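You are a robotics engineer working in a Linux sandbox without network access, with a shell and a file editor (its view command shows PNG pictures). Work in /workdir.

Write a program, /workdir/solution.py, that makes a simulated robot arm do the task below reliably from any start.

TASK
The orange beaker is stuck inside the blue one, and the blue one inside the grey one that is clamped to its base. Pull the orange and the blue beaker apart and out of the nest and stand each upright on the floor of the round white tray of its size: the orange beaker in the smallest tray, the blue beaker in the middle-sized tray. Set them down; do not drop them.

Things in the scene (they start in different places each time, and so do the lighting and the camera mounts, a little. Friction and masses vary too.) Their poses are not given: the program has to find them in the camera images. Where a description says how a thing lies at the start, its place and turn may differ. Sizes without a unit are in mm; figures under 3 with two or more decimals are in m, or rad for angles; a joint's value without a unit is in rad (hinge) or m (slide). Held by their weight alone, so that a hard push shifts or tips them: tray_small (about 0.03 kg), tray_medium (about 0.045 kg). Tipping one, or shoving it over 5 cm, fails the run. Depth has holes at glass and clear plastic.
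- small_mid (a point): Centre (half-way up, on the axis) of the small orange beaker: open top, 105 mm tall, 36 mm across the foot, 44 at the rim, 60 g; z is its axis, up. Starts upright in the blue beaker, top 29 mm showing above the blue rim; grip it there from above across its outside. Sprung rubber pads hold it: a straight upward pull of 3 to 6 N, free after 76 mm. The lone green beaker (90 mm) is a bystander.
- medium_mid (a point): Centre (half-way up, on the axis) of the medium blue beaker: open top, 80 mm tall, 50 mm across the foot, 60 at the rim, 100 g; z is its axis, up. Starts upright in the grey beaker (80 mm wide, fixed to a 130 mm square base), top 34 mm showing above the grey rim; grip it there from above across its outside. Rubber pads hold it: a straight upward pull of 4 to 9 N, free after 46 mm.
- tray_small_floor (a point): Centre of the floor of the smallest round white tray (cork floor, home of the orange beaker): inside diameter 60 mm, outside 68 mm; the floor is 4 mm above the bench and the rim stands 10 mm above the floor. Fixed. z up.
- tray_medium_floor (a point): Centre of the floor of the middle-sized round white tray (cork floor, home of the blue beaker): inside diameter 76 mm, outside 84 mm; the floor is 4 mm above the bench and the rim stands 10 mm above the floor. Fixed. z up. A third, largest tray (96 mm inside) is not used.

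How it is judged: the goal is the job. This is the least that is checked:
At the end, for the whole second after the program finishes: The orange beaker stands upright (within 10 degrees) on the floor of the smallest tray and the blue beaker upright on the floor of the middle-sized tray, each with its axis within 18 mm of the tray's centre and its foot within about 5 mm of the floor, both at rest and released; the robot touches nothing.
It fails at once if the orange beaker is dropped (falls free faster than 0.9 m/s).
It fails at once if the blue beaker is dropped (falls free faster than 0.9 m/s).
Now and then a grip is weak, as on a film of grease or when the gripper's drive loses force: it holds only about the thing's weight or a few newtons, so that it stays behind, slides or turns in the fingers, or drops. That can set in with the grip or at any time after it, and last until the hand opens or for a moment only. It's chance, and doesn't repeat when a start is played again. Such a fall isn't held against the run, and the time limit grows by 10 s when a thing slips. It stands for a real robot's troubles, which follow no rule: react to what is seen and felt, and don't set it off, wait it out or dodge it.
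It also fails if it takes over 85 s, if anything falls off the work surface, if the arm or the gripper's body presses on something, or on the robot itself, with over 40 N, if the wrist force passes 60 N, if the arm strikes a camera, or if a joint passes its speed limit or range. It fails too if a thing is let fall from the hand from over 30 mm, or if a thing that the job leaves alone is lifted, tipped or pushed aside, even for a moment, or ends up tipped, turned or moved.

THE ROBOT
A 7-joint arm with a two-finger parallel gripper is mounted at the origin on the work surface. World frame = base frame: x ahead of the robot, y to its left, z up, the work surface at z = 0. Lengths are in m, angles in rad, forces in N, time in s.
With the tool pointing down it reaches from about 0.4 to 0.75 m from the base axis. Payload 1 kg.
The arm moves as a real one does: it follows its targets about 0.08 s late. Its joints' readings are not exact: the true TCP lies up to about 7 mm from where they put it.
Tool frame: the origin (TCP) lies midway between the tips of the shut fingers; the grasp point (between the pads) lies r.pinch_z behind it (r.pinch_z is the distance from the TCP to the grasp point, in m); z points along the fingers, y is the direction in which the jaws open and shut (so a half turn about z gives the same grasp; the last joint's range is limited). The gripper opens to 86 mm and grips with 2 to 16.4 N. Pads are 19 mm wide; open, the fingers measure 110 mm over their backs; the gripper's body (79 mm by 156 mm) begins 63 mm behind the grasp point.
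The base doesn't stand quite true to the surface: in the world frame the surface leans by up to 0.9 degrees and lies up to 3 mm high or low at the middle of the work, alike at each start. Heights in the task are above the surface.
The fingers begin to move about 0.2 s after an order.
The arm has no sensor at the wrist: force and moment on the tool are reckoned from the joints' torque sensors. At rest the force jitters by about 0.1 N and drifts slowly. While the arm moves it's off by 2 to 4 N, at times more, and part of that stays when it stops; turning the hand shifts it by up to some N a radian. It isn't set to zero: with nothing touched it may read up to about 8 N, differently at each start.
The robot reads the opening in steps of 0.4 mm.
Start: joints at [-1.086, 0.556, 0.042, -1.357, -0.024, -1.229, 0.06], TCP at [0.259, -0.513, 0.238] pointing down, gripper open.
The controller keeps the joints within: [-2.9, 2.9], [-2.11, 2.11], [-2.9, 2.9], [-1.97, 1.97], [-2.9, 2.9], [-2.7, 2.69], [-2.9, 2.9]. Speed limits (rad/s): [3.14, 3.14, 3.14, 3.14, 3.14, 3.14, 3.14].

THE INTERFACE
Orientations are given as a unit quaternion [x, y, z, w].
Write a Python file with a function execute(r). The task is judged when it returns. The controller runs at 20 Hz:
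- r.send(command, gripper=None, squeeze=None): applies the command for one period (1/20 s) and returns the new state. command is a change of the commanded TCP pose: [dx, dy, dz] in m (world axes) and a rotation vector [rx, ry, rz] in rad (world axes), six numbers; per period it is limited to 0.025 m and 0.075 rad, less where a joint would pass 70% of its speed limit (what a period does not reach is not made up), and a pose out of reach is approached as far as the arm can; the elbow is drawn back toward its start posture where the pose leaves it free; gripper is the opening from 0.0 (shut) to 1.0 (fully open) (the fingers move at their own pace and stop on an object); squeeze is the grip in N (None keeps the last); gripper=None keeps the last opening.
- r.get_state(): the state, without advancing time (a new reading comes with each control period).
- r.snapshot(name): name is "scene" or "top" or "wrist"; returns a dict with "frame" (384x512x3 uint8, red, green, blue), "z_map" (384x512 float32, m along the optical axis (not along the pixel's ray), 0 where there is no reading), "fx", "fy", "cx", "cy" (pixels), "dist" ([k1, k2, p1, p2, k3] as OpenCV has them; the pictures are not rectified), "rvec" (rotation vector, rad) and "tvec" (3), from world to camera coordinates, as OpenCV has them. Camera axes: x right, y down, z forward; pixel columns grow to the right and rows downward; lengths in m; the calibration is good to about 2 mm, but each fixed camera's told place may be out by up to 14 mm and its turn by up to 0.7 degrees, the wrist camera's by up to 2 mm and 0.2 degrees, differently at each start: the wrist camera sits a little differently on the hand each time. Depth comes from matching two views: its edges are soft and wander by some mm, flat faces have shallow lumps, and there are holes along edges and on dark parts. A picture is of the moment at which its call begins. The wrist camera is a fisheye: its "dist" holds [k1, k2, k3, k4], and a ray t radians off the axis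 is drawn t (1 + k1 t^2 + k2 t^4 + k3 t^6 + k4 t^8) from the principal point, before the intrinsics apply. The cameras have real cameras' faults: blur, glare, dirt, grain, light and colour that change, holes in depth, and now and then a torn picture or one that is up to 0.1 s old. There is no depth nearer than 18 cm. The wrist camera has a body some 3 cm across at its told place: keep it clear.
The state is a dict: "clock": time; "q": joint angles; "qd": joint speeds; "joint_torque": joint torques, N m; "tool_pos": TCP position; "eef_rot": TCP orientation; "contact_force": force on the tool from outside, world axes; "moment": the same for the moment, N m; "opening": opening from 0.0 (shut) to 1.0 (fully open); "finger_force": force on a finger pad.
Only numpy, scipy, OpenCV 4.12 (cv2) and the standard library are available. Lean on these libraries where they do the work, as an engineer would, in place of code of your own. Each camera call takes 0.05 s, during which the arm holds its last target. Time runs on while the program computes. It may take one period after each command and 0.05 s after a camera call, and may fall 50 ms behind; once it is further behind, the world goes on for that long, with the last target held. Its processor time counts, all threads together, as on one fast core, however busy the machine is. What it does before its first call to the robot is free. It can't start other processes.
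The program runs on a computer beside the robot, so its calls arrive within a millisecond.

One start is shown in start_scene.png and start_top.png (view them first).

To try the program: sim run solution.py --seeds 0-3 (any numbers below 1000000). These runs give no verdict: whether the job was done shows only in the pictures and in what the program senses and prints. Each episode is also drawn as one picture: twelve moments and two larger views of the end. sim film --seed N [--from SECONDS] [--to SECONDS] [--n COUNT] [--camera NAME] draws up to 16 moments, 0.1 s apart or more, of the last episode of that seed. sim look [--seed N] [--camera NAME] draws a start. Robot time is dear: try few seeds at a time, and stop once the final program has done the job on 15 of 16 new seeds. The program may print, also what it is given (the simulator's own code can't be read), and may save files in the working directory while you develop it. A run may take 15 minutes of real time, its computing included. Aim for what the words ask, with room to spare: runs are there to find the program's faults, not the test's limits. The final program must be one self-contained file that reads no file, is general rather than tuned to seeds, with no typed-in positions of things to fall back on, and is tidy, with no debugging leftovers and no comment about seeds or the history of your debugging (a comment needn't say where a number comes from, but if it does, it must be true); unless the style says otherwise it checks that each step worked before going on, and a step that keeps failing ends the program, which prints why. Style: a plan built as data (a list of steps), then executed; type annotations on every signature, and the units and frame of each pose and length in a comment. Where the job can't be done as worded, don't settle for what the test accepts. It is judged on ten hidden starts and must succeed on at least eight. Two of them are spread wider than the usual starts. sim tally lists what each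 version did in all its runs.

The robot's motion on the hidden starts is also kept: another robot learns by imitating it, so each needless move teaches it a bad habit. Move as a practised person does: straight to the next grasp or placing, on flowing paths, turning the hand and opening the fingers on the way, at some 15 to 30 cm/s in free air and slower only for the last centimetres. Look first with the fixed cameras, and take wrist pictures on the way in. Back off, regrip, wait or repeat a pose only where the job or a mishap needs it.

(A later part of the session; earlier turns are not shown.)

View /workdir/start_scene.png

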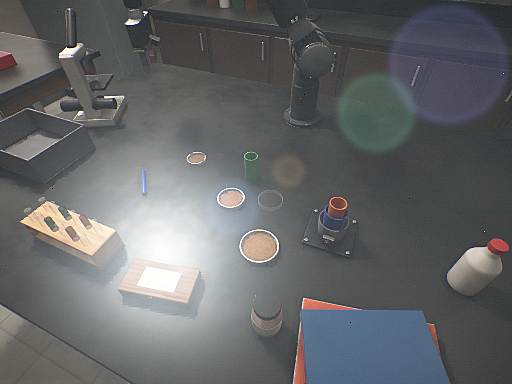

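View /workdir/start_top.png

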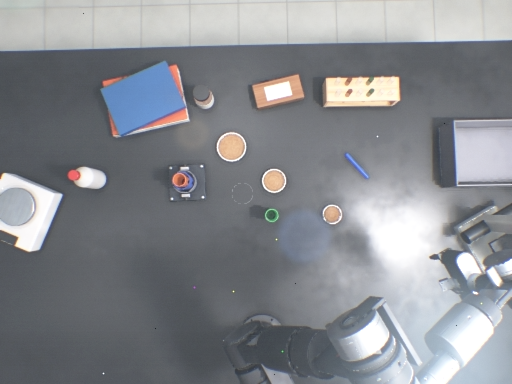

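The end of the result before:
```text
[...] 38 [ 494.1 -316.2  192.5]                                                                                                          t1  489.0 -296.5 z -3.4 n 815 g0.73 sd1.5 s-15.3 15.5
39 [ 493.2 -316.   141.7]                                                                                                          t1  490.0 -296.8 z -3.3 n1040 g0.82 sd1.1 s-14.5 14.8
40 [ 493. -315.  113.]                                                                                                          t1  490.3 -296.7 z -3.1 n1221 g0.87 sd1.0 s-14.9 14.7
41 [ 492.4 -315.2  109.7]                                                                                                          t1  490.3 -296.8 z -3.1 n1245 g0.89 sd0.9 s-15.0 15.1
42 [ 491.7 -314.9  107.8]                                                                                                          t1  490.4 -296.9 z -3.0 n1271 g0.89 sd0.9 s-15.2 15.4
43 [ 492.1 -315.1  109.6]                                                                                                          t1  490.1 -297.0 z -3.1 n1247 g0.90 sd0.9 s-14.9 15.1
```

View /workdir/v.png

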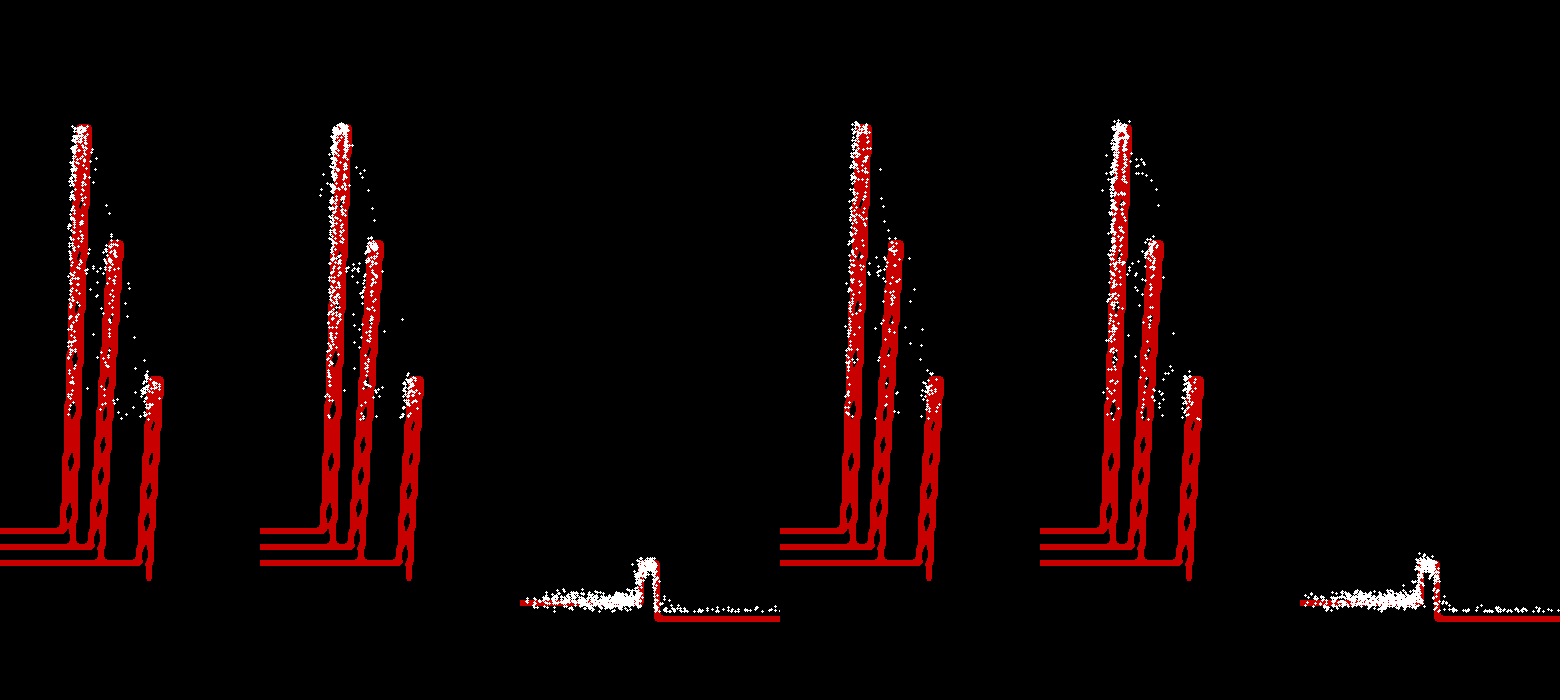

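```bash
cd /workdir; cat > kin.py <<'E'
import pickle,numpy as np
from scipy.spatial.transform import Rotation as R
np.set_printoptions(precision=4,suppress=True)
L=[l[2] for f in('data/h_507.pkl','data/h_618.pkl') for l in pickle.load(open(f,'rb'))['log']]
A=[];b=[];e=[]
for s in L:
    q=s['q'];M=R.identity();Ms=[]
    for ax,a in zip('zyzyzyz',q*[1,1,1,-1,1,-1,1]): M=M*R.from_euler(ax,a);Ms.append(M.as_matrix())
    e.append((M.inv()*R.from_quat(s['eef_rot'])).as_rotvec())
    A.append(np.c_[[0,0,1],Ms[1][:,2],Ms[3][:,2],Ms[5][:,2],Ms[2][:,0],Ms[3][:,0],Ms[0][:,0],Ms[4][:,1]]);b.append(s['tool_pos'])
print(np.abs(e).mean(0),np.abs(e).std(0))
A=np.vstack(A);b=np.hstack(b)
for n in(4,8):
    x=np.linalg.lstsq(A[:,:n],b,rcond=None)[0];print(x,np.abs(A[:,:n]@x-b).max())
E
python3 kin.py
```

```text
[0.     0.     3.1416] [0. 0. 0.]
[0.7117 0.4833 0.3434 0.7709] 0.046453243287213564
[ 0.3313  0.4333  0.3515  0.3193  0.008   0.0245  0.0226 -0.0255] 0.03397780109878329
```

```bash
cd /workdir; cat >> kin.py <<'E'
A=[];b=[]
for s in L:
    q=s['q'];M=R.identity();Ms=[]
    for ax,a in zip('zyzyzyz',q*[1,1,1,-1,1,-1,1]): M=M*R.from_euler(ax,a);Ms.append(M.as_matrix())
    A.append(np.c_[[0,0,1],Ms[1][:,2],Ms[3][:,2],Ms[5][:,2],Ms[2][:,0],Ms[3][:,0],Ms[0][:,0],Ms[4][:,1],Ms[0][:,1],Ms[2][:,1],Ms[1][:,0],Ms[4][:,0],Ms[5][:,0],Ms[6][:,0],Ms[6][:,1]]);b.append(s['tool_pos'])
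A=np.vstack(A);b=np.hstack(b)
x=np.linalg.lstsq(A,b,rcond=None)[0];print(x,np.abs(A@x-b).max())
E
python3 kin.py
```

```text
[0.     0.     3.1416] [0. 0. 0.]
[0.7117 0.4833 0.3434 0.7709] 0.046453243287213564
[ 0.3313  0.4333  0.3515  0.3193  0.008   0.0245  0.0226 -0.0255] 0.03397780109878329
[ 0.2822  0.4531  0.3519  0.3092  0.     -0.      0.     -0.0459  0.0943
 -0.0725 -0.      0.      0.     -0.      0.    ] 9.43689570931383e-16
```

```bash
cd /workdir; cat > solution.py <<'E'
"""Unstack the orange and the blue beaker and stand each in its tray.

Units are m, rad, N and s. "World" is the robot's base frame as its joints and
cameras tell it. "Level" points are (x, y, h): the world x, y of the spot on the
bench under the point, and the height h above the bench.
"""
from __future__ import annotations

from dataclasses import dataclass, field
from typing import Any, Callable

import cv2
import numpy as np
from scipy.optimize import least_squares
from scipy.spatial.transform import Rotation

Array = np.ndarray


class StepFailed(Exception):
    """A step's check did not pass; the text says why."""


# --------------------------------------------------------------------- things

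@dataclass(frozen=True)
class Beaker:
    name: str
    height: float       # m
    foot_radius: float  # m, outside
    rim_radius: float   # m, outside
    seat: float         # m above the bench: the foot while nested
    holder_rim: float   # m above the bench: the rim of the beaker that holds it
    grip_depth: float   # m from the rim down to the fingertips
    tray_radius: float  # m, inside of its tray

    def outline(self) -> Array:
        """Section through the wall as (radius, height above the foot), m."""
        return np.array([(0, 0), (self.foot_radius, 0), (self.rim_radius, self.height),
                         (self.rim_radius - WALL, self.height),
                         (self.foot_radius - WALL, 0.004), (0, 0.004)])


WALL = 0.003        # m, thickness of a beaker's wall
TRAY_FLOOR = 0.004  # m above the bench
TRAY_RIM = 0.014    # m above the bench
TRAY_WALL = 0.004   # m
ORANGE = Beaker("orange", 0.105, 0.018, 0.022, 0.018, 0.094, 0.023, 0.030)
BLUE = Beaker("blue", 0.080, 0.025, 0.030, 0.014, 0.060, 0.026, 0.038)


# -------------------------------------------------------------------- cameras

@dataclass(frozen=True)
class Bench:
    """The bench as a world plane: z = slope . (x, y) + offset, m."""
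    slope: Array
    offset: float

    def level(self, points: Array) -> Array:
        """World points to level points."""
        h = points[..., 2:] - points[..., :2] @ self.slope[:, None] - self.offset
        return np.concatenate([points[..., :2] + h * self.slope, h], axis=-1)

    def world(self, points: Array) -> Array:
        """Level points to world points."""
        xy = points[..., :2] - points[..., 2:] * self.slope
        return np.concatenate([xy, points[..., 2:] + xy @ self.slope[:, None] + self.offset], axis=-1)


def fit_bench(points: Array) -> Bench | None:
    """The plane through the bulk of the low world points, if there are enough."""
    low = points[np.abs(points[:, 2]) < 0.04]
    if len(low) < 500:
        return None
    low = low[::max(1, len(low) // 2500)]
    design = np.c_[low[:, :2], np.ones(len(low))]
    keep = np.abs(low[:, 2] - np.median(low[:, 2])) < 0.006
    for _ in range(4):
        plane = np.linalg.lstsq(design[keep], low[keep, 2], rcond=None)[0]
        error = low[:, 2] - design @ plane
        keep = np.abs(error) < max(2.2 * error[keep].std(), 0.0015)
    return Bench(plane[:2], float(plane[2]))


class Camera:
    """Turns one camera's depth pictures into world points."""

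    def __init__(self, robot: Any, name: str) -> None:
        self.robot, self.name = robot, name
        self.rays: Array | None = None  # per pixel (x, y, 1), camera frame
        self.place = np.zeros(3)        # m, world, at the last picture

    def _rays(self, shot: dict) -> Array:
        rows, cols = shot["z_map"].shape
        k = np.asarray(shot["dist"], float)
        if self.name == "wrist":
            v, u = np.mgrid[:rows, :cols].astype(np.float32)
            xy = np.dstack([(u - shot["cx"]) / shot["fx"], (v - shot["cy"]) / shot["fy"]])
            drawn = np.hypot(xy[..., 0], xy[..., 1]) + 1e-9
            t = np.linspace(0, 1.45, 300)
            angle = np.interp(drawn, t * np.polyval([*k[::-1], 1], t * t), t)
            xy = xy * (np.tan(angle) / drawn)[..., None]
        else:
            matrix = np.array([[shot["fx"], 0, shot["cx"]], [0, shot["fy"], shot["cy"]], [0, 0, 1]])
            xy = np.dstack(cv2.initInverseRectificationMap(matrix, k, None, np.eye(3), (cols, rows), cv2.CV_32FC1))
        return np.dstack([xy, np.ones((rows, cols))]).astype(np.float32)

    def points(self) -> Array:
        """Take a picture; returns its depth readings as N x 3 world points, m."""
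        shot = self.robot.snapshot(self.name)
        if self.rays is None:
            self.rays = self._rays(shot)
        to_world = cv2.Rodrigues(np.asarray(shot["rvec"], float))[0].T
        self.place = -to_world @ np.asarray(shot["tvec"], float)
        depth = shot["z_map"]
        cloud = cv2.transform(self.rays * depth[..., None], np.c_[to_world, self.place])
        return cloud.reshape(-1, 3).compress(depth.ravel() > 0, axis=0)


def near(points: Array, centre: Array, radius: float) -> Array:
    """Mask of the points within radius (m) of the vertical through centre."""
    return (points[:, 0] - float(centre[0])) ** 2 + (points[:, 1] - float(centre[1])) ** 2 < radius ** 2


# ----------------------------------------------------- survey (fixed cameras)

CELL = 0.003                         # m, side of a height map's cell
MAP_CORNER = np.array([0.2, -0.57])  # m, world x, y of the map's first cell
MAP_SHAPE = (230, 380)               # cells along x and y


def height_map(level: Array) -> Array:
    """Mean height (m) of the level points in each cell; NaN where none are near."""
    cell = np.round((level[:, :2] - MAP_CORNER) / CELL).astype(int)
    inside = (cell[:, 0] >= 0) & (cell[:, 0] < MAP_SHAPE[0]) & (cell[:, 1] >= 0) & (cell[:, 1] < MAP_SHAPE[1])
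    index = (cell[:, 0] * MAP_SHAPE[1] + cell[:, 1])[inside]
    count, total = (cv2.GaussianBlur(np.bincount(index, w, np.prod(MAP_SHAPE)).reshape(MAP_SHAPE).astype(np.float32),
                                     (3, 3), 0.6) for w in (None, level[inside, 2]))
    return np.where(count > 0.02, total / np.maximum(count, 0.02), np.nan)


def likeness(heights: Array, section: list[tuple[float, float]], cap: float) -> Array:
    """Per cell, how well (at most 1) a round thing with this (radius, height) section fits there."""
    reach = section[-1][0]
    steps = np.arange(-int(reach / CELL), int(reach / CELL) + 1) * CELL
    radius = np.hypot(*np.meshgrid(steps, steps))
    disc = (radius <= reach).astype(np.float32)
    model = np.interp(radius, *zip(*section)).astype(np.float32) * disc
    seen = np.isfinite(heights).astype(np.float32)
    h = np.clip(np.nan_to_num(heights), -0.01, cap)
    count, sum_m, sum_mm, sum_h, sum_hh, sum_hm = (
        cv2.filter2D(image, -1, kernel, borderType=cv2.BORDER_CONSTANT) for image, kernel in
        ((seen, disc), (seen, model), (seen, model * model), (h, disc), (h * h, disc), (h, model)))
    count = np.maximum(count, 1)
    spread = sum_hh + sum_mm - (sum_h ** 2 + sum_m ** 2) / count
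    return np.where(count > 0.5 * disc.sum(), 2 * (sum_hm - sum_h * sum_m / count) / (spread + 1e-9), 0)


def best_cell(score: Array, least: float, what: str) -> Array:
    """World x, y (m) of the best score."""
    if score.max() < least:
        raise StepFailed(f"the {what} is not in the picture (likeness {score.max():.2f})")
    return MAP_CORNER + CELL * np.array(np.unravel_index(score.argmax(), score.shape))


def find_tray(heights: Array, beaker: Beaker) -> Array:
    r = beaker.tray_radius
    section = [(0, TRAY_FLOOR), (r - 0.005, TRAY_FLOOR), (r + 0.002, 0.010), (r + 0.008, 0), (r + 0.018, 0)]
    return best_cell(likeness(heights, section, 0.03), 0.5, f"{beaker.name} beaker's tray")


def find_nest(heights: Array) -> Array:
    """The nest is a stepped tower in the middle of a low plate."""
    tower = [(0, 0.05), (0.01, 0.06), (0.02, 0.10), (0.03, 0.075), (0.04, 0.04), (0.05, 0.015), (0.085, 0)]
    plate = [(0, 0.012), (0.06, 0.011), (0.075, 0.003), (0.09, 0), (0.10, 0)]
    score = np.maximum(likeness(heights, tower, 0.2), 0) * likeness(heights, plate, 0.012)
    return best_cell(score, 0.45, "nest")
E
cat > t_survey.py <<'E'
import pickle,glob,time,sys
from solution import *
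import solution
np.set_printoptions(precision=3,suppress=True)
class Rb:
    def __init__(s,d): s.d=d
    def snapshot(s,n): return s.d
def bc(score,least,what):
    s=score.astype(np.float32).copy();o=[]
    for i in range(2):
        _,m,_,(j,ii)=cv2.minMaxLoc(s); o.append('%.2f %s'%(m,MAP_CORNER+CELL*np.array([ii,j]))); cv2.circle(s,(j,ii),20,-1,-1)
    return o
solution.best_cell=bc
for f in sorted(glob.glob('data/g*.pkl')):
    d=pickle.load(open(f,'rb'))
    for c in('top','scene'):
        t=time.process_time()
        P=Camera(Rb(d[c][0]),c).points();P=P[near(P,[.5,0],.65)];b=fit_bench(P[near(P,[.55,0],.35)]);H=height_map(b.level(P))
        print(c,find_nest(H),find_tray(H,ORANGE),find_tray(H,BLUE),round(time.process_time()-t,3))
E
python3 t_survey.py
```

```text
top ['0.83 [0.506 0.204]', '0.52 [0.866 0.15 ]'] ['0.78 [0.635 0.06 ]', '0.43 [ 0.668 -0.147]'] ['0.76 [ 0.557 -0.288]', '0.45 [0.638 0.051]'] 0.163
scene ['0.82 [0.485 0.195]', '0.47 [0.83  0.141]'] ['0.85 [0.617 0.057]', '0.42 [ 0.524 -0.306]'] ['0.72 [ 0.539 -0.294]', '0.50 [0.611 0.063]'] 0.156
top ['0.83 [0.698 0.09 ]', '0.43 [0.596 0.567]'] ['0.81 [ 0.503 -0.168]', '0.41 [0.707 0.084]'] ['0.79 [ 0.602 -0.255]', '0.41 [ 0.512 -0.174]'] 0.152
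scene ['0.79 [0.674 0.096]', '0.47 [ 0.839 -0.282]'] ['0.74 [ 0.482 -0.168]', '0.40 [ 0.572 -0.267]'] ['0.78 [ 0.581 -0.252]', '0.50 [ 0.485 -0.174]'] 0.152
top ['0.81 [0.62  0.141]', '0.49 [0.887 0.141]'] ['0.80 [0.392 0.24 ]', '0.41 [0.623 0.144]'] ['0.81 [ 0.494 -0.315]', '0.42 [0.623 0.144]'] 0.148
scene ['0.80 [0.614 0.15 ]', '0.54 [0.866 0.144]'] ['0.80 [0.389 0.249]', '0.40 [ 0.635 -0.147]'] ['0.68 [ 0.491 -0.306]', '0.52 [0.389 0.255]'] 0.148
top ['0.83 [ 0.704 -0.051]', '0.52 [0.815 0.165]'] ['0.80 [ 0.518 -0.309]', '0.44 [0.686 0.204]'] ['0.76 [0.542 0.384]', '0.45 [ 0.527 -0.312]'] 0.155
scene ['0.83 [ 0.713 -0.069]', '0.50 [0.59  0.546]'] ['0.72 [ 0.533 -0.33 ]', '0.45 [0.539 0.363]'] ['0.83 [0.554 0.363]', '0.48 [ 0.524 -0.33 ]'] 0.155
top ['0.82 [0.548 0.183]', '0.40 [ 0.851 -0.447]'] ['0.81 [ 0.47  -0.177]', '0.42 [0.551 0.186]'] ['0.77 [0.692 0.054]', '0.42 [0.548 0.183]'] 0.157
scene ['0.80 [0.542 0.174]', '0.48 [0.878 0.168]'] ['0.77 [ 0.467 -0.186]', '0.44 [0.677 0.045]'] ['0.84 [0.692 0.051]', '0.49 [ 0.47  -0.192]'] 0.155
top ['0.81 [0.578 0.072]', '0.41 [0.869 0.135]'] ['0.78 [ 0.524 -0.291]', '0.40 [0.581 0.072]'] ['0.77 [0.482 0.273]', '0.40 [0.578 0.072]'] 0.157
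scene ['0.80 [0.575 0.063]', '0.46 [ 0.854 -0.297]'] ['0.66 [ 0.53  -0.297]', '0.46 [0.467 0.264]'] ['0.81 [0.482 0.264]', '0.43 [ 0.536 -0.3  ]'] 0.156
```

```bash
cd /workdir; sed -i 's/0.03), 0.5, f"/0.03), 0.58, f"/; s/best_cell(score, 0.45, "nest")/best_cell(score, 0.6, "nest")/' solution.py; cp solution.py part1.py; cat > part2.py <<'E'


# ------------------------------------------------- fine fits (wrist camera)

def off_outline(radius: Array, height: Array, outline: Array) -> Array:
    """Distance (m) of (radius, height) points from a polyline section."""
    best = np.full(radius.shape, np.inf)
    for (r0, h0), (r1, h1) in zip(outline[:-1], outline[1:]):
        dr, dh = r1 - r0, h1 - h0
        along = np.clip(((radius - r0) * dr + (height - h0) * dh) / (dr * dr + dh * dh), 0, 1)
        best = np.minimum(best, (radius - r0 - along * dr) ** 2 + (height - h0 - along * dh) ** 2)
    return np.sqrt(best)


def fit_upright(level: Array, outline: Array, guess: Array, span: float) -> tuple[Array, Array] | None:
    """Level x, y (m) of an upright round thing within span of guess, and the points on it."""
    if len(level) < 40:
        return None

    def misfit(centre: Array, points: Array) -> Array:
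        radius = np.hypot(points[:, 0] - centre[..., :1], points[:, 1] - centre[..., 1:])
        return off_outline(radius, points[:, 2], outline)

    steps = np.arange(-span, span + 1e-6, 0.004)
    trials = guess[:2] + np.stack(np.meshgrid(steps, steps), axis=-1).reshape(-1, 2)
    costs = np.minimum(misfit(trials, level[::1 + len(level) // 200]), 0.005).sum(axis=1)
    start = trials[costs.argmin()]
    shift = least_squares(lambda mm: misfit(start + 1e-3 * mm, level), np.zeros(2),
                          loss="cauchy", f_scale=0.0015, max_nfev=12).x
    centre = start + 1e-3 * shift
    on = level[misfit(centre, level) < 0.002]
    sectors = np.floor(np.arctan2(on[:, 1] - centre[1], on[:, 0] - centre[0]) * 6 / np.pi)
    covered = (np.unique(sectors, return_counts=True)[1] >= 3).sum()
    return (centre, on) if covered >= 7 else None


def around(points: Array, centre: Array, radius: float) -> tuple[Bench, Array] | None:
    """The bench near centre (world), and the level points within radius (m) of it."""
    points = points[near(points, centre, 0.17)]
    bench = fit_bench(points)
    return (bench, bench.level(points[near(points, centre, radius)])) if bench else None


def sight_tray(points: Array, beaker: Beaker, guess: Array, span: float) -> Array | None:
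    """World position (m) of the centre of the floor of the beaker's tray."""
    inner, outer = beaker.tray_radius, beaker.tray_radius + TRAY_WALL
    patch = around(points, guess, outer + span + 0.004)
    if patch is None:
        return None
    bench, level = patch
    rim = level[(level[:, 2] > 0.008) & (level[:, 2] < 0.019)]
    outline = np.array([(inner, TRAY_FLOOR), (inner, TRAY_RIM), (outer, TRAY_RIM), (outer, 0)])
    found = fit_upright(rim, outline, guess, span)
    return bench.world(np.r_[found[0], TRAY_FLOOR]) if found else None


def sight_upright(points: Array, beaker: Beaker, guess: Array, span: float,
                  seat: float, above: float) -> Array | None:
    """World position (m) of the foot of an upright beaker.

    It is expected at seat (m above the bench) or higher, and shows from above (m) upward.
    """
    patch = around(points, guess, beaker.rim_radius + span + 0.004)
    if patch is None:
        return None
    bench, level = patch
    level = level[(level[:, 2] > above) & (level[:, 2] < seat + 2 * beaker.height)]
    if len(level) < 40:
        return None
    foot = np.sort(level[:, 2])[-12] - beaker.height
    if foot < seat - 0.006:
        return None
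    foot = foot if foot > seat + 0.004 else seat
    found = fit_upright(level, beaker.outline() + (0, foot), guess, span)
    if found is None or len(found[1]) < 0.6 * len(level):
        return None
    return bench.world(np.r_[found[0], foot])


@dataclass
class Landmark:
    """A place first guessed from a fixed camera, then sighted by the wrist camera."""
    guess: Array  # m, world
    sightings: list[Array] = field(default_factory=list)  # m, world

    @property
    def place(self) -> Array:
        """Best world position (m); the median outvotes a torn or stale picture."""
        return np.median(self.sightings[-3:], axis=0) if self.sightings else self.guess

    @property
    def sure(self) -> bool:
        """Whether two recent sightings agree."""
        return sum(np.linalg.norm(s - self.place) < 0.003 for s in self.sightings[-3:]) >= 2

    @property
    def span(self) -> float:
        """How far (m) from place the thing may be."""
        return 0.012 if self.sure else 0.032


# --------------------------------------------------------------------- motion
# A pose is (x, y, z, yaw, pitch): the TCP in the world (m) and the tool's turn
# (rad). At pitch 0 the tool points down with its x axis at yaw from world x;
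# pitch then tips it about the axis along which the jaws move.

PERIOD = 0.05         # s
FOLLOW_LAG = 0.08     # s
FINGER_DELAY = 0.2    # s
FULL_OPENING = 0.086  # m
SQUEEZE = 16.0        # N
START_POSE = np.array([0.259, -0.513, 0.238, -1.102, 0.0])
TRAVEL_SPEED = 0.27   # m/s
LIFT_SPEED = 0.16     # m/s
TURN_SPEED = 0.8      # rad/s


def turn_of(pose: Array) -> Rotation:
    """The rotation from the tool frame to the world."""
    return Rotation.from_euler("ZYX", [pose[3], pose[4], np.pi])


def up(distance: float) -> Array:
    """A change of pose straight up (m, world)."""
    return np.array([0, 0, distance, 0, 0])


class Stroke:
    """One smooth change of pose. Strokes overlap in time and add up to a flowing path."""

    def __init__(self, change: Array, speed: float, ramp: float = 0.45, bow: Array | None = None) -> None:
        """speed in m/s, ramp in s; bow is the sideways offset (m, world) at half-way."""
        self.change = np.asarray(change, float)
        self.bow = np.zeros(5) if bow is None else bow
        self.start = 0.0  # s, on the robot's clock
        cruise = max(np.linalg.norm(self.change[:3]) / speed, np.linalg.norm(self.change[3:]) / TURN_SPEED)
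        ramp = max(min(ramp, np.sqrt(cruise * ramp)), 0.15)
        self.duration = max(cruise + ramp, 2 * ramp)
        self.times = np.linspace(0, self.duration, 100)
        pace = np.sin(0.5 * np.pi * np.minimum(np.minimum(self.times, self.times[::-1]) / ramp, 1)) ** 2
        self.shares = (np.cumsum(pace) - pace / 2) / pace.sum()

    @property
    def end(self) -> float:
        return self.start + self.duration

    def offset(self, clock: float | Array) -> Array:
        """The change of pose made by this time (s)."""
        share = np.interp(clock - self.start, self.times, self.shares)[..., None]
        return share * self.change + np.sin(np.pi * share) * self.bow

    def time_to(self, distance: float | Array) -> Array:
        """Time (s) from the start until this distance (m) is covered."""
        return np.interp(distance, self.shares * np.linalg.norm(self.change[:3]), self.times)


class Arm:
    """Plays strokes through the robot's controller."""

    def __init__(self, robot: Any) -> None:
        self.robot = robot
        self.state = robot.get_state()
        self.origin = START_POSE.copy()  # pose to which the strokes add
        self.sent = START_POSE.copy()    # pose that the controller was last given
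        self.strokes: list[Stroke] = []
        self.width = FULL_OPENING        # m, ordered opening

    @property
    def clock(self) -> float:
        return float(self.state["clock"])

    @property
    def position(self) -> Array:
        """Measured TCP, m, world."""
        return np.asarray(self.state["tool_pos"])

    @property
    def gap(self) -> float:
        """Measured opening, m."""
        return float(self.state["opening"]) * FULL_OPENING

    @property
    def goal(self) -> Array:
        """The pose at which all strokes end."""
        return self.origin + sum(s.change for s in self.strokes)

    @property
    def arrival(self) -> float:
        """The time (s) at which all strokes end."""
        return max((s.end for s in self.strokes), default=0.0)

    def pose_at(self, clock: float) -> Array:
        return self.origin + sum(s.offset(clock) for s in self.strokes)

    def add(self, stroke: Stroke, delay: float = 0.0) -> Stroke:
        stroke.start = self.clock + delay
        self.strokes.append(stroke)
        return stroke

    def steer(self, position: Array) -> None:
        """Bend the running path so that it ends at position (m, world)."""
        change = np.r_[position - self.goal[:3], 0, 0]
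        if np.linalg.norm(change) > 0.0004:
            self.add(Stroke(change, 0.06, 0.3))

    def halt(self) -> None:
        """Drop all strokes and stay at the pose last sent."""
        self.origin, self.strokes = self.sent.copy(), []

    def tick(self, lead: float = 0.0) -> None:
        """Advance one period; lead (s) sends the arm ahead to bridge a camera call."""
        self.state = self.robot.get_state()
        step = self.pose_at(self.clock + PERIOD + lead) - self.sent
        step /= max(1.0, np.linalg.norm(step[:3]) / 0.024, np.linalg.norm(step[3:]) / 0.07)
        turn = (turn_of(self.sent + step) * turn_of(self.sent).inv()).as_rotvec()
        self.state = self.robot.send([*step[:3], *turn], gripper=self.width / FULL_OPENING, squeeze=SQUEEZE)
        self.sent += step

    def wait(self, done: Callable[[], bool], limit: float) -> bool:
        """Keep moving until done() or for limit (s); tells whether it was done."""
        deadline = self.clock + limit
        while not done():
            if self.clock >= deadline:
                return False
            self.tick()
        return True
E
cat > part3.py <<'E'


class Job:
    def __init__(self, robot: Any) -> None:
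        self.arm = Arm(robot)
        self.wrist = Camera(robot, "wrist")
        top = Camera(robot, "top").points()
        robot.snapshot("scene")
        top = top[near(top, np.array([0.5, 0]), 0.65)]
        bench = fit_bench(top[near(top, np.array([0.55, 0]), 0.35)])
        heights = height_map(bench.level(top))
        nest = find_nest(heights)
        self.feet = {b: Landmark(np.r_[nest, b.seat]) for b in (ORANGE, BLUE)}
        self.trays = {b: Landmark(np.r_[find_tray(heights, b), TRAY_FLOOR]) for b in (ORANGE, BLUE)}
        self.arm.state = robot.get_state()

    def move(self, goal, leave, apex, enter, lift_speed=LIFT_SPEED):
        arm = self.arm
        start = arm.goal
        goal = np.r_[goal, np.arctan2(goal[1], goal[0]), 0]
        rise = Stroke(up(max(apex - start[2], 0)), lift_speed)
        ch = goal - start; ch[2] = 0
        mid = (goal + start)[:2] / 2
        bow = mid / np.linalg.norm(mid) * max(0, 0.45 - np.linalg.norm(mid))
        travel = Stroke(ch, TRAVEL_SPEED, 0.55, np.r_[bow, 0, 0, 0])
        top = max(apex, start[2])
        fall = Stroke(up(goal[2] - top), LIFT_SPEED)
        d = max(0, rise.time_to(leave - start[2]) - travel.time_to(0.002))
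        arm.add(rise); arm.add(travel, d)
        arm.add(fall, d + travel.time_to(np.linalg.norm(ch[:3]) - 0.004) - fall.time_to(top - enter))

    def look(self):
        self.arm.tick(0.025)
        pts = self.wrist.points()
        for b, m in self.trays.items():
            if np.linalg.norm(m.place[:2] - self.wrist.place[:2]) < 0.22:
                s = sight_tray(pts, b, m.place, m.span)
                print('  tray', b.name, round(self.arm.clock, 2), s)
                if s is not None: m.sightings.append(s)
        return pts

    def do(self, b):
        arm = self.arm; m = self.feet[b]
        if b is BLUE: m.guess = self.feet[ORANGE].place + (0, 0, -0.004)
        grip = lambda: m.place + (0, 0, b.height - b.grip_depth)
        self.move(grip(), 0.12, 0.17, grip()[2] + b.grip_depth + 0.045)
        nxt = 0
        while arm.clock < arm.arrival - 0.2:
            arm.tick()
            if arm.position[2] > 0.13: arm.width = min(FULL_OPENING, 2 * b.rim_radius + 0.028)
            if arm.clock > nxt and arm.position[2] > grip()[2] + b.grip_depth + 0.04:
                pts = self.look(); nxt = arm.clock + 0.3
                if np.linalg.norm(m.place[:2] - self.wrist.place[:2]) < 0.2:
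                    s = sight_upright(pts, b, m.place, m.span, b.seat, b.holder_rim + 0.004)
                    print('  nest', b.name, round(arm.clock, 2), s); nxt = arm.clock + 0.12
                    if s is not None: m.sightings.append(s); arm.steer(grip())
        arm.width = 0
        arm.wait(lambda: False, 0.8)
        print('gap', arm.gap, arm.state['finger_force'])
        hang = b.height - b.grip_depth
        t = self.trays[b]
        spot = lambda: t.place + (0, 0, hang + 0.008)
        self.move(spot(), b.holder_rim + 0.01 + hang, 0.13 + hang, hang + 0.045, 0.12)
        while arm.clock < arm.arrival - 0.2:
            arm.tick()
            if arm.clock > nxt and arm.position[2] > hang + 0.04:
                self.look(); nxt = arm.clock + 0.3; arm.steer(spot())
        arm.add(Stroke(up(-0.012), 0.02, 0.2))
        arm.wait(lambda: arm.clock > arm.arrival + 0.3, 3)
        self.wrist.points()
        arm.width = 2 * b.rim_radius + 0.02
        arm.wait(lambda: False, 0.5)


def execute(r: Any) -> None:
    np.set_printoptions(precision=4, suppress=True)
    job = Job(r)
    job.do(ORANGE); job.do(BLUE)
    job.arm.add(Stroke(up(0.09), LIFT_SPEED)); job.arm.wait(lambda: False, 1.0); job.look()
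E
cat > harness.py <<'E'


import pickle as _pk, os as _os, time as _tm
_execute = execute
class _Rec:
    def __init__(s, r): s.r=r; s.pinch_z=r.pinch_z; s.log=[]; s.pics=[]; s.t=_tm.process_time(); s.cpu=[]
    def _c(s): s.cpu.append(_tm.process_time()-s.t)
    def get_state(s): return s.r.get_state()
    def send(s, c, gripper=None, squeeze=None):
        s._c()
        c,gripper,squeeze=_inject(s,c,gripper,squeeze)
        st=s.r.send(c, gripper=gripper, squeeze=squeeze); s.log.append((np.array(c),gripper,st)); s.t=_tm.process_time(); return st
    def snapshot(s, n):
        s._c(); st=s.r.get_state(); d=s.r.snapshot(n); s.pics.append((n,st,d)); s.t=_tm.process_time(); return d
def _inject(s,c,g,q): return c,g,q
def execute(r):
    rec=_Rec(r)
    try: _execute(rec)
    finally:
        tag='%d_%d'%(int(_tm.time())%100000,_os.getpid())
        _pk.dump(dict(log=rec.log,pics=rec.pics),open('/workdir/data/r_%s.pkl'%tag,'wb'))
        print('saved',tag,'cpu',np.sort(rec.cpu)[::-1][:6].round(3),'pics',len(rec.pics))
E
cat part1.py part2.py part3.py harness.py > dev.py; sim run dev.py --seeds 0-1
```

```text
seed 0: ran (18.22 s, 0.07 s of it while the program computed)
  peaks (forces smoothed over 0.04 s; joint_speed as a share of its limit): {'wrist_N': 27.76, 'joint_speed': 0.21}
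  printed:
      tray blue 1.42 [ 0.5472 -0.282  -0.0003]
      tray blue 1.82 [ 0.5464 -0.2824 -0.001 ]
      tray blue 2.22 [ 0.545  -0.2843 -0.0012]
      tray orange 2.57 [0.6166 0.062  0.0001]
      tray orange 2.97 [0.616  0.0606 0.0003]
      nest orange 2.97 [0.4862 0.1989 0.0172]
      tray orange 3.17 [0.6168 0.06   0.0007]
      nest orange 3.17 [0.4864 0.1982 0.0174]
      tray orange 3.37 [0.6169 0.0599 0.0008]
      nest orange 3.37 [0.4865 0.1979 0.0175]
    gap 0.04342929623567921 15.962215611361898
      tray orange 5.17 [0.6171 0.0596 0.0007]
      tray orange 5.52 [0.6167 0.0591 0.0006]
      tray orange 5.92 [0.6163 0.0607 0.0007]
      tray orange 6.27 [0.6175 0.0619 0.0013]
      tray orange 9.12 None
      tray orange 9.52 [0.6172 0.061  0.0009]
      nest blue 9.52 [0.4865 0.2    0.014 ]
      tray orange 9.72 [0.6164 0.0597 0.0007]
      nest blue 9.72 [0.4868 0.1988 0.0135]
      tray orange 9.92 [0.617  0.0595 0.0005]
      nest blue 9.92 [0.4871 0.1983 0.0133]
    gap 0.059580687397708665 15.833837688915082
      tray orange 11.77 [0.6175 0.0594 0.0006]
      tray orange 12.17 [0.6169 0.0601 0.0004]
      tray orange 12.57 None
      tray orange 12.97 [0.6183 0.0642 0.0013]
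      tray blue 13.37 [ 0.5461 -0.2832 -0.0003]
      tray blue 13.77 [ 0.5472 -0.283   0.0006]
      tray blue 16.87 None
    saved 25014_9279 cpu [0.201 0.068 0.036 0.023 0.022 0.022] pics 29
seed 1: ran (18.67 s, 0.07 s of it while the program computed)
  peaks (forces smoothed over 0.04 s; joint_speed as a share of its limit): {'wrist_N': 12.95, 'joint_speed': 0.22}
  printed:
      tray orange 1.02 [ 0.5263 -0.3185 -0.0007]
      tray orange 1.42 [ 0.5254 -0.3192 -0.0013]
      tray orange 1.82 [ 0.5235 -0.3202 -0.0011]
      tray orange 2.22 [ 0.5232 -0.3203 -0.0004]
      nest orange 2.22 [ 0.7044 -0.0601  0.0128]
      tray orange 2.42 [ 0.5221 -0.3206 -0.    ]
      nest orange 2.42 [ 0.7041 -0.0604  0.0128]
      nest orange 2.62 [ 0.7039 -0.0611  0.0132]
      nest orange 2.82 [ 0.7034 -0.0614  0.0135]
      nest orange 3.02 [ 0.7036 -0.0616  0.0138]
    gap 0.04307037643207856 15.918837371882546
      tray orange 5.92 [ 0.5236 -0.3209 -0.    ]
      tray orange 6.27 [ 0.5245 -0.3198 -0.0003]
      tray orange 6.67 [ 0.5259 -0.3188 -0.0003]
      tray orange 9.17 [ 0.5247 -0.3195 -0.0003]
      tray orange 9.57 [ 0.5238 -0.3219 -0.0002]
      nest blue 9.97 [ 0.7039 -0.0606  0.0094]
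      nest blue 10.17 [ 0.7037 -0.0613  0.0095]
      nest blue 10.37 [ 0.7039 -0.0614  0.0096]
    gap 0.05922176759410801 15.880816966709972
      tray blue 13.92 [0.5411 0.3658 0.0025]
      tray blue 14.32 [0.541  0.365  0.0025]
      tray blue 17.32 None
    saved 25016_9280 cpu [0.138 0.044 0.031 0.015 0.015 0.015] pics 32
seed 0 drawn, picture: /workdir/pics/film_10_0.png
seed 1 drawn, picture: /workdir/pics/film_10_1.png
2 run
```

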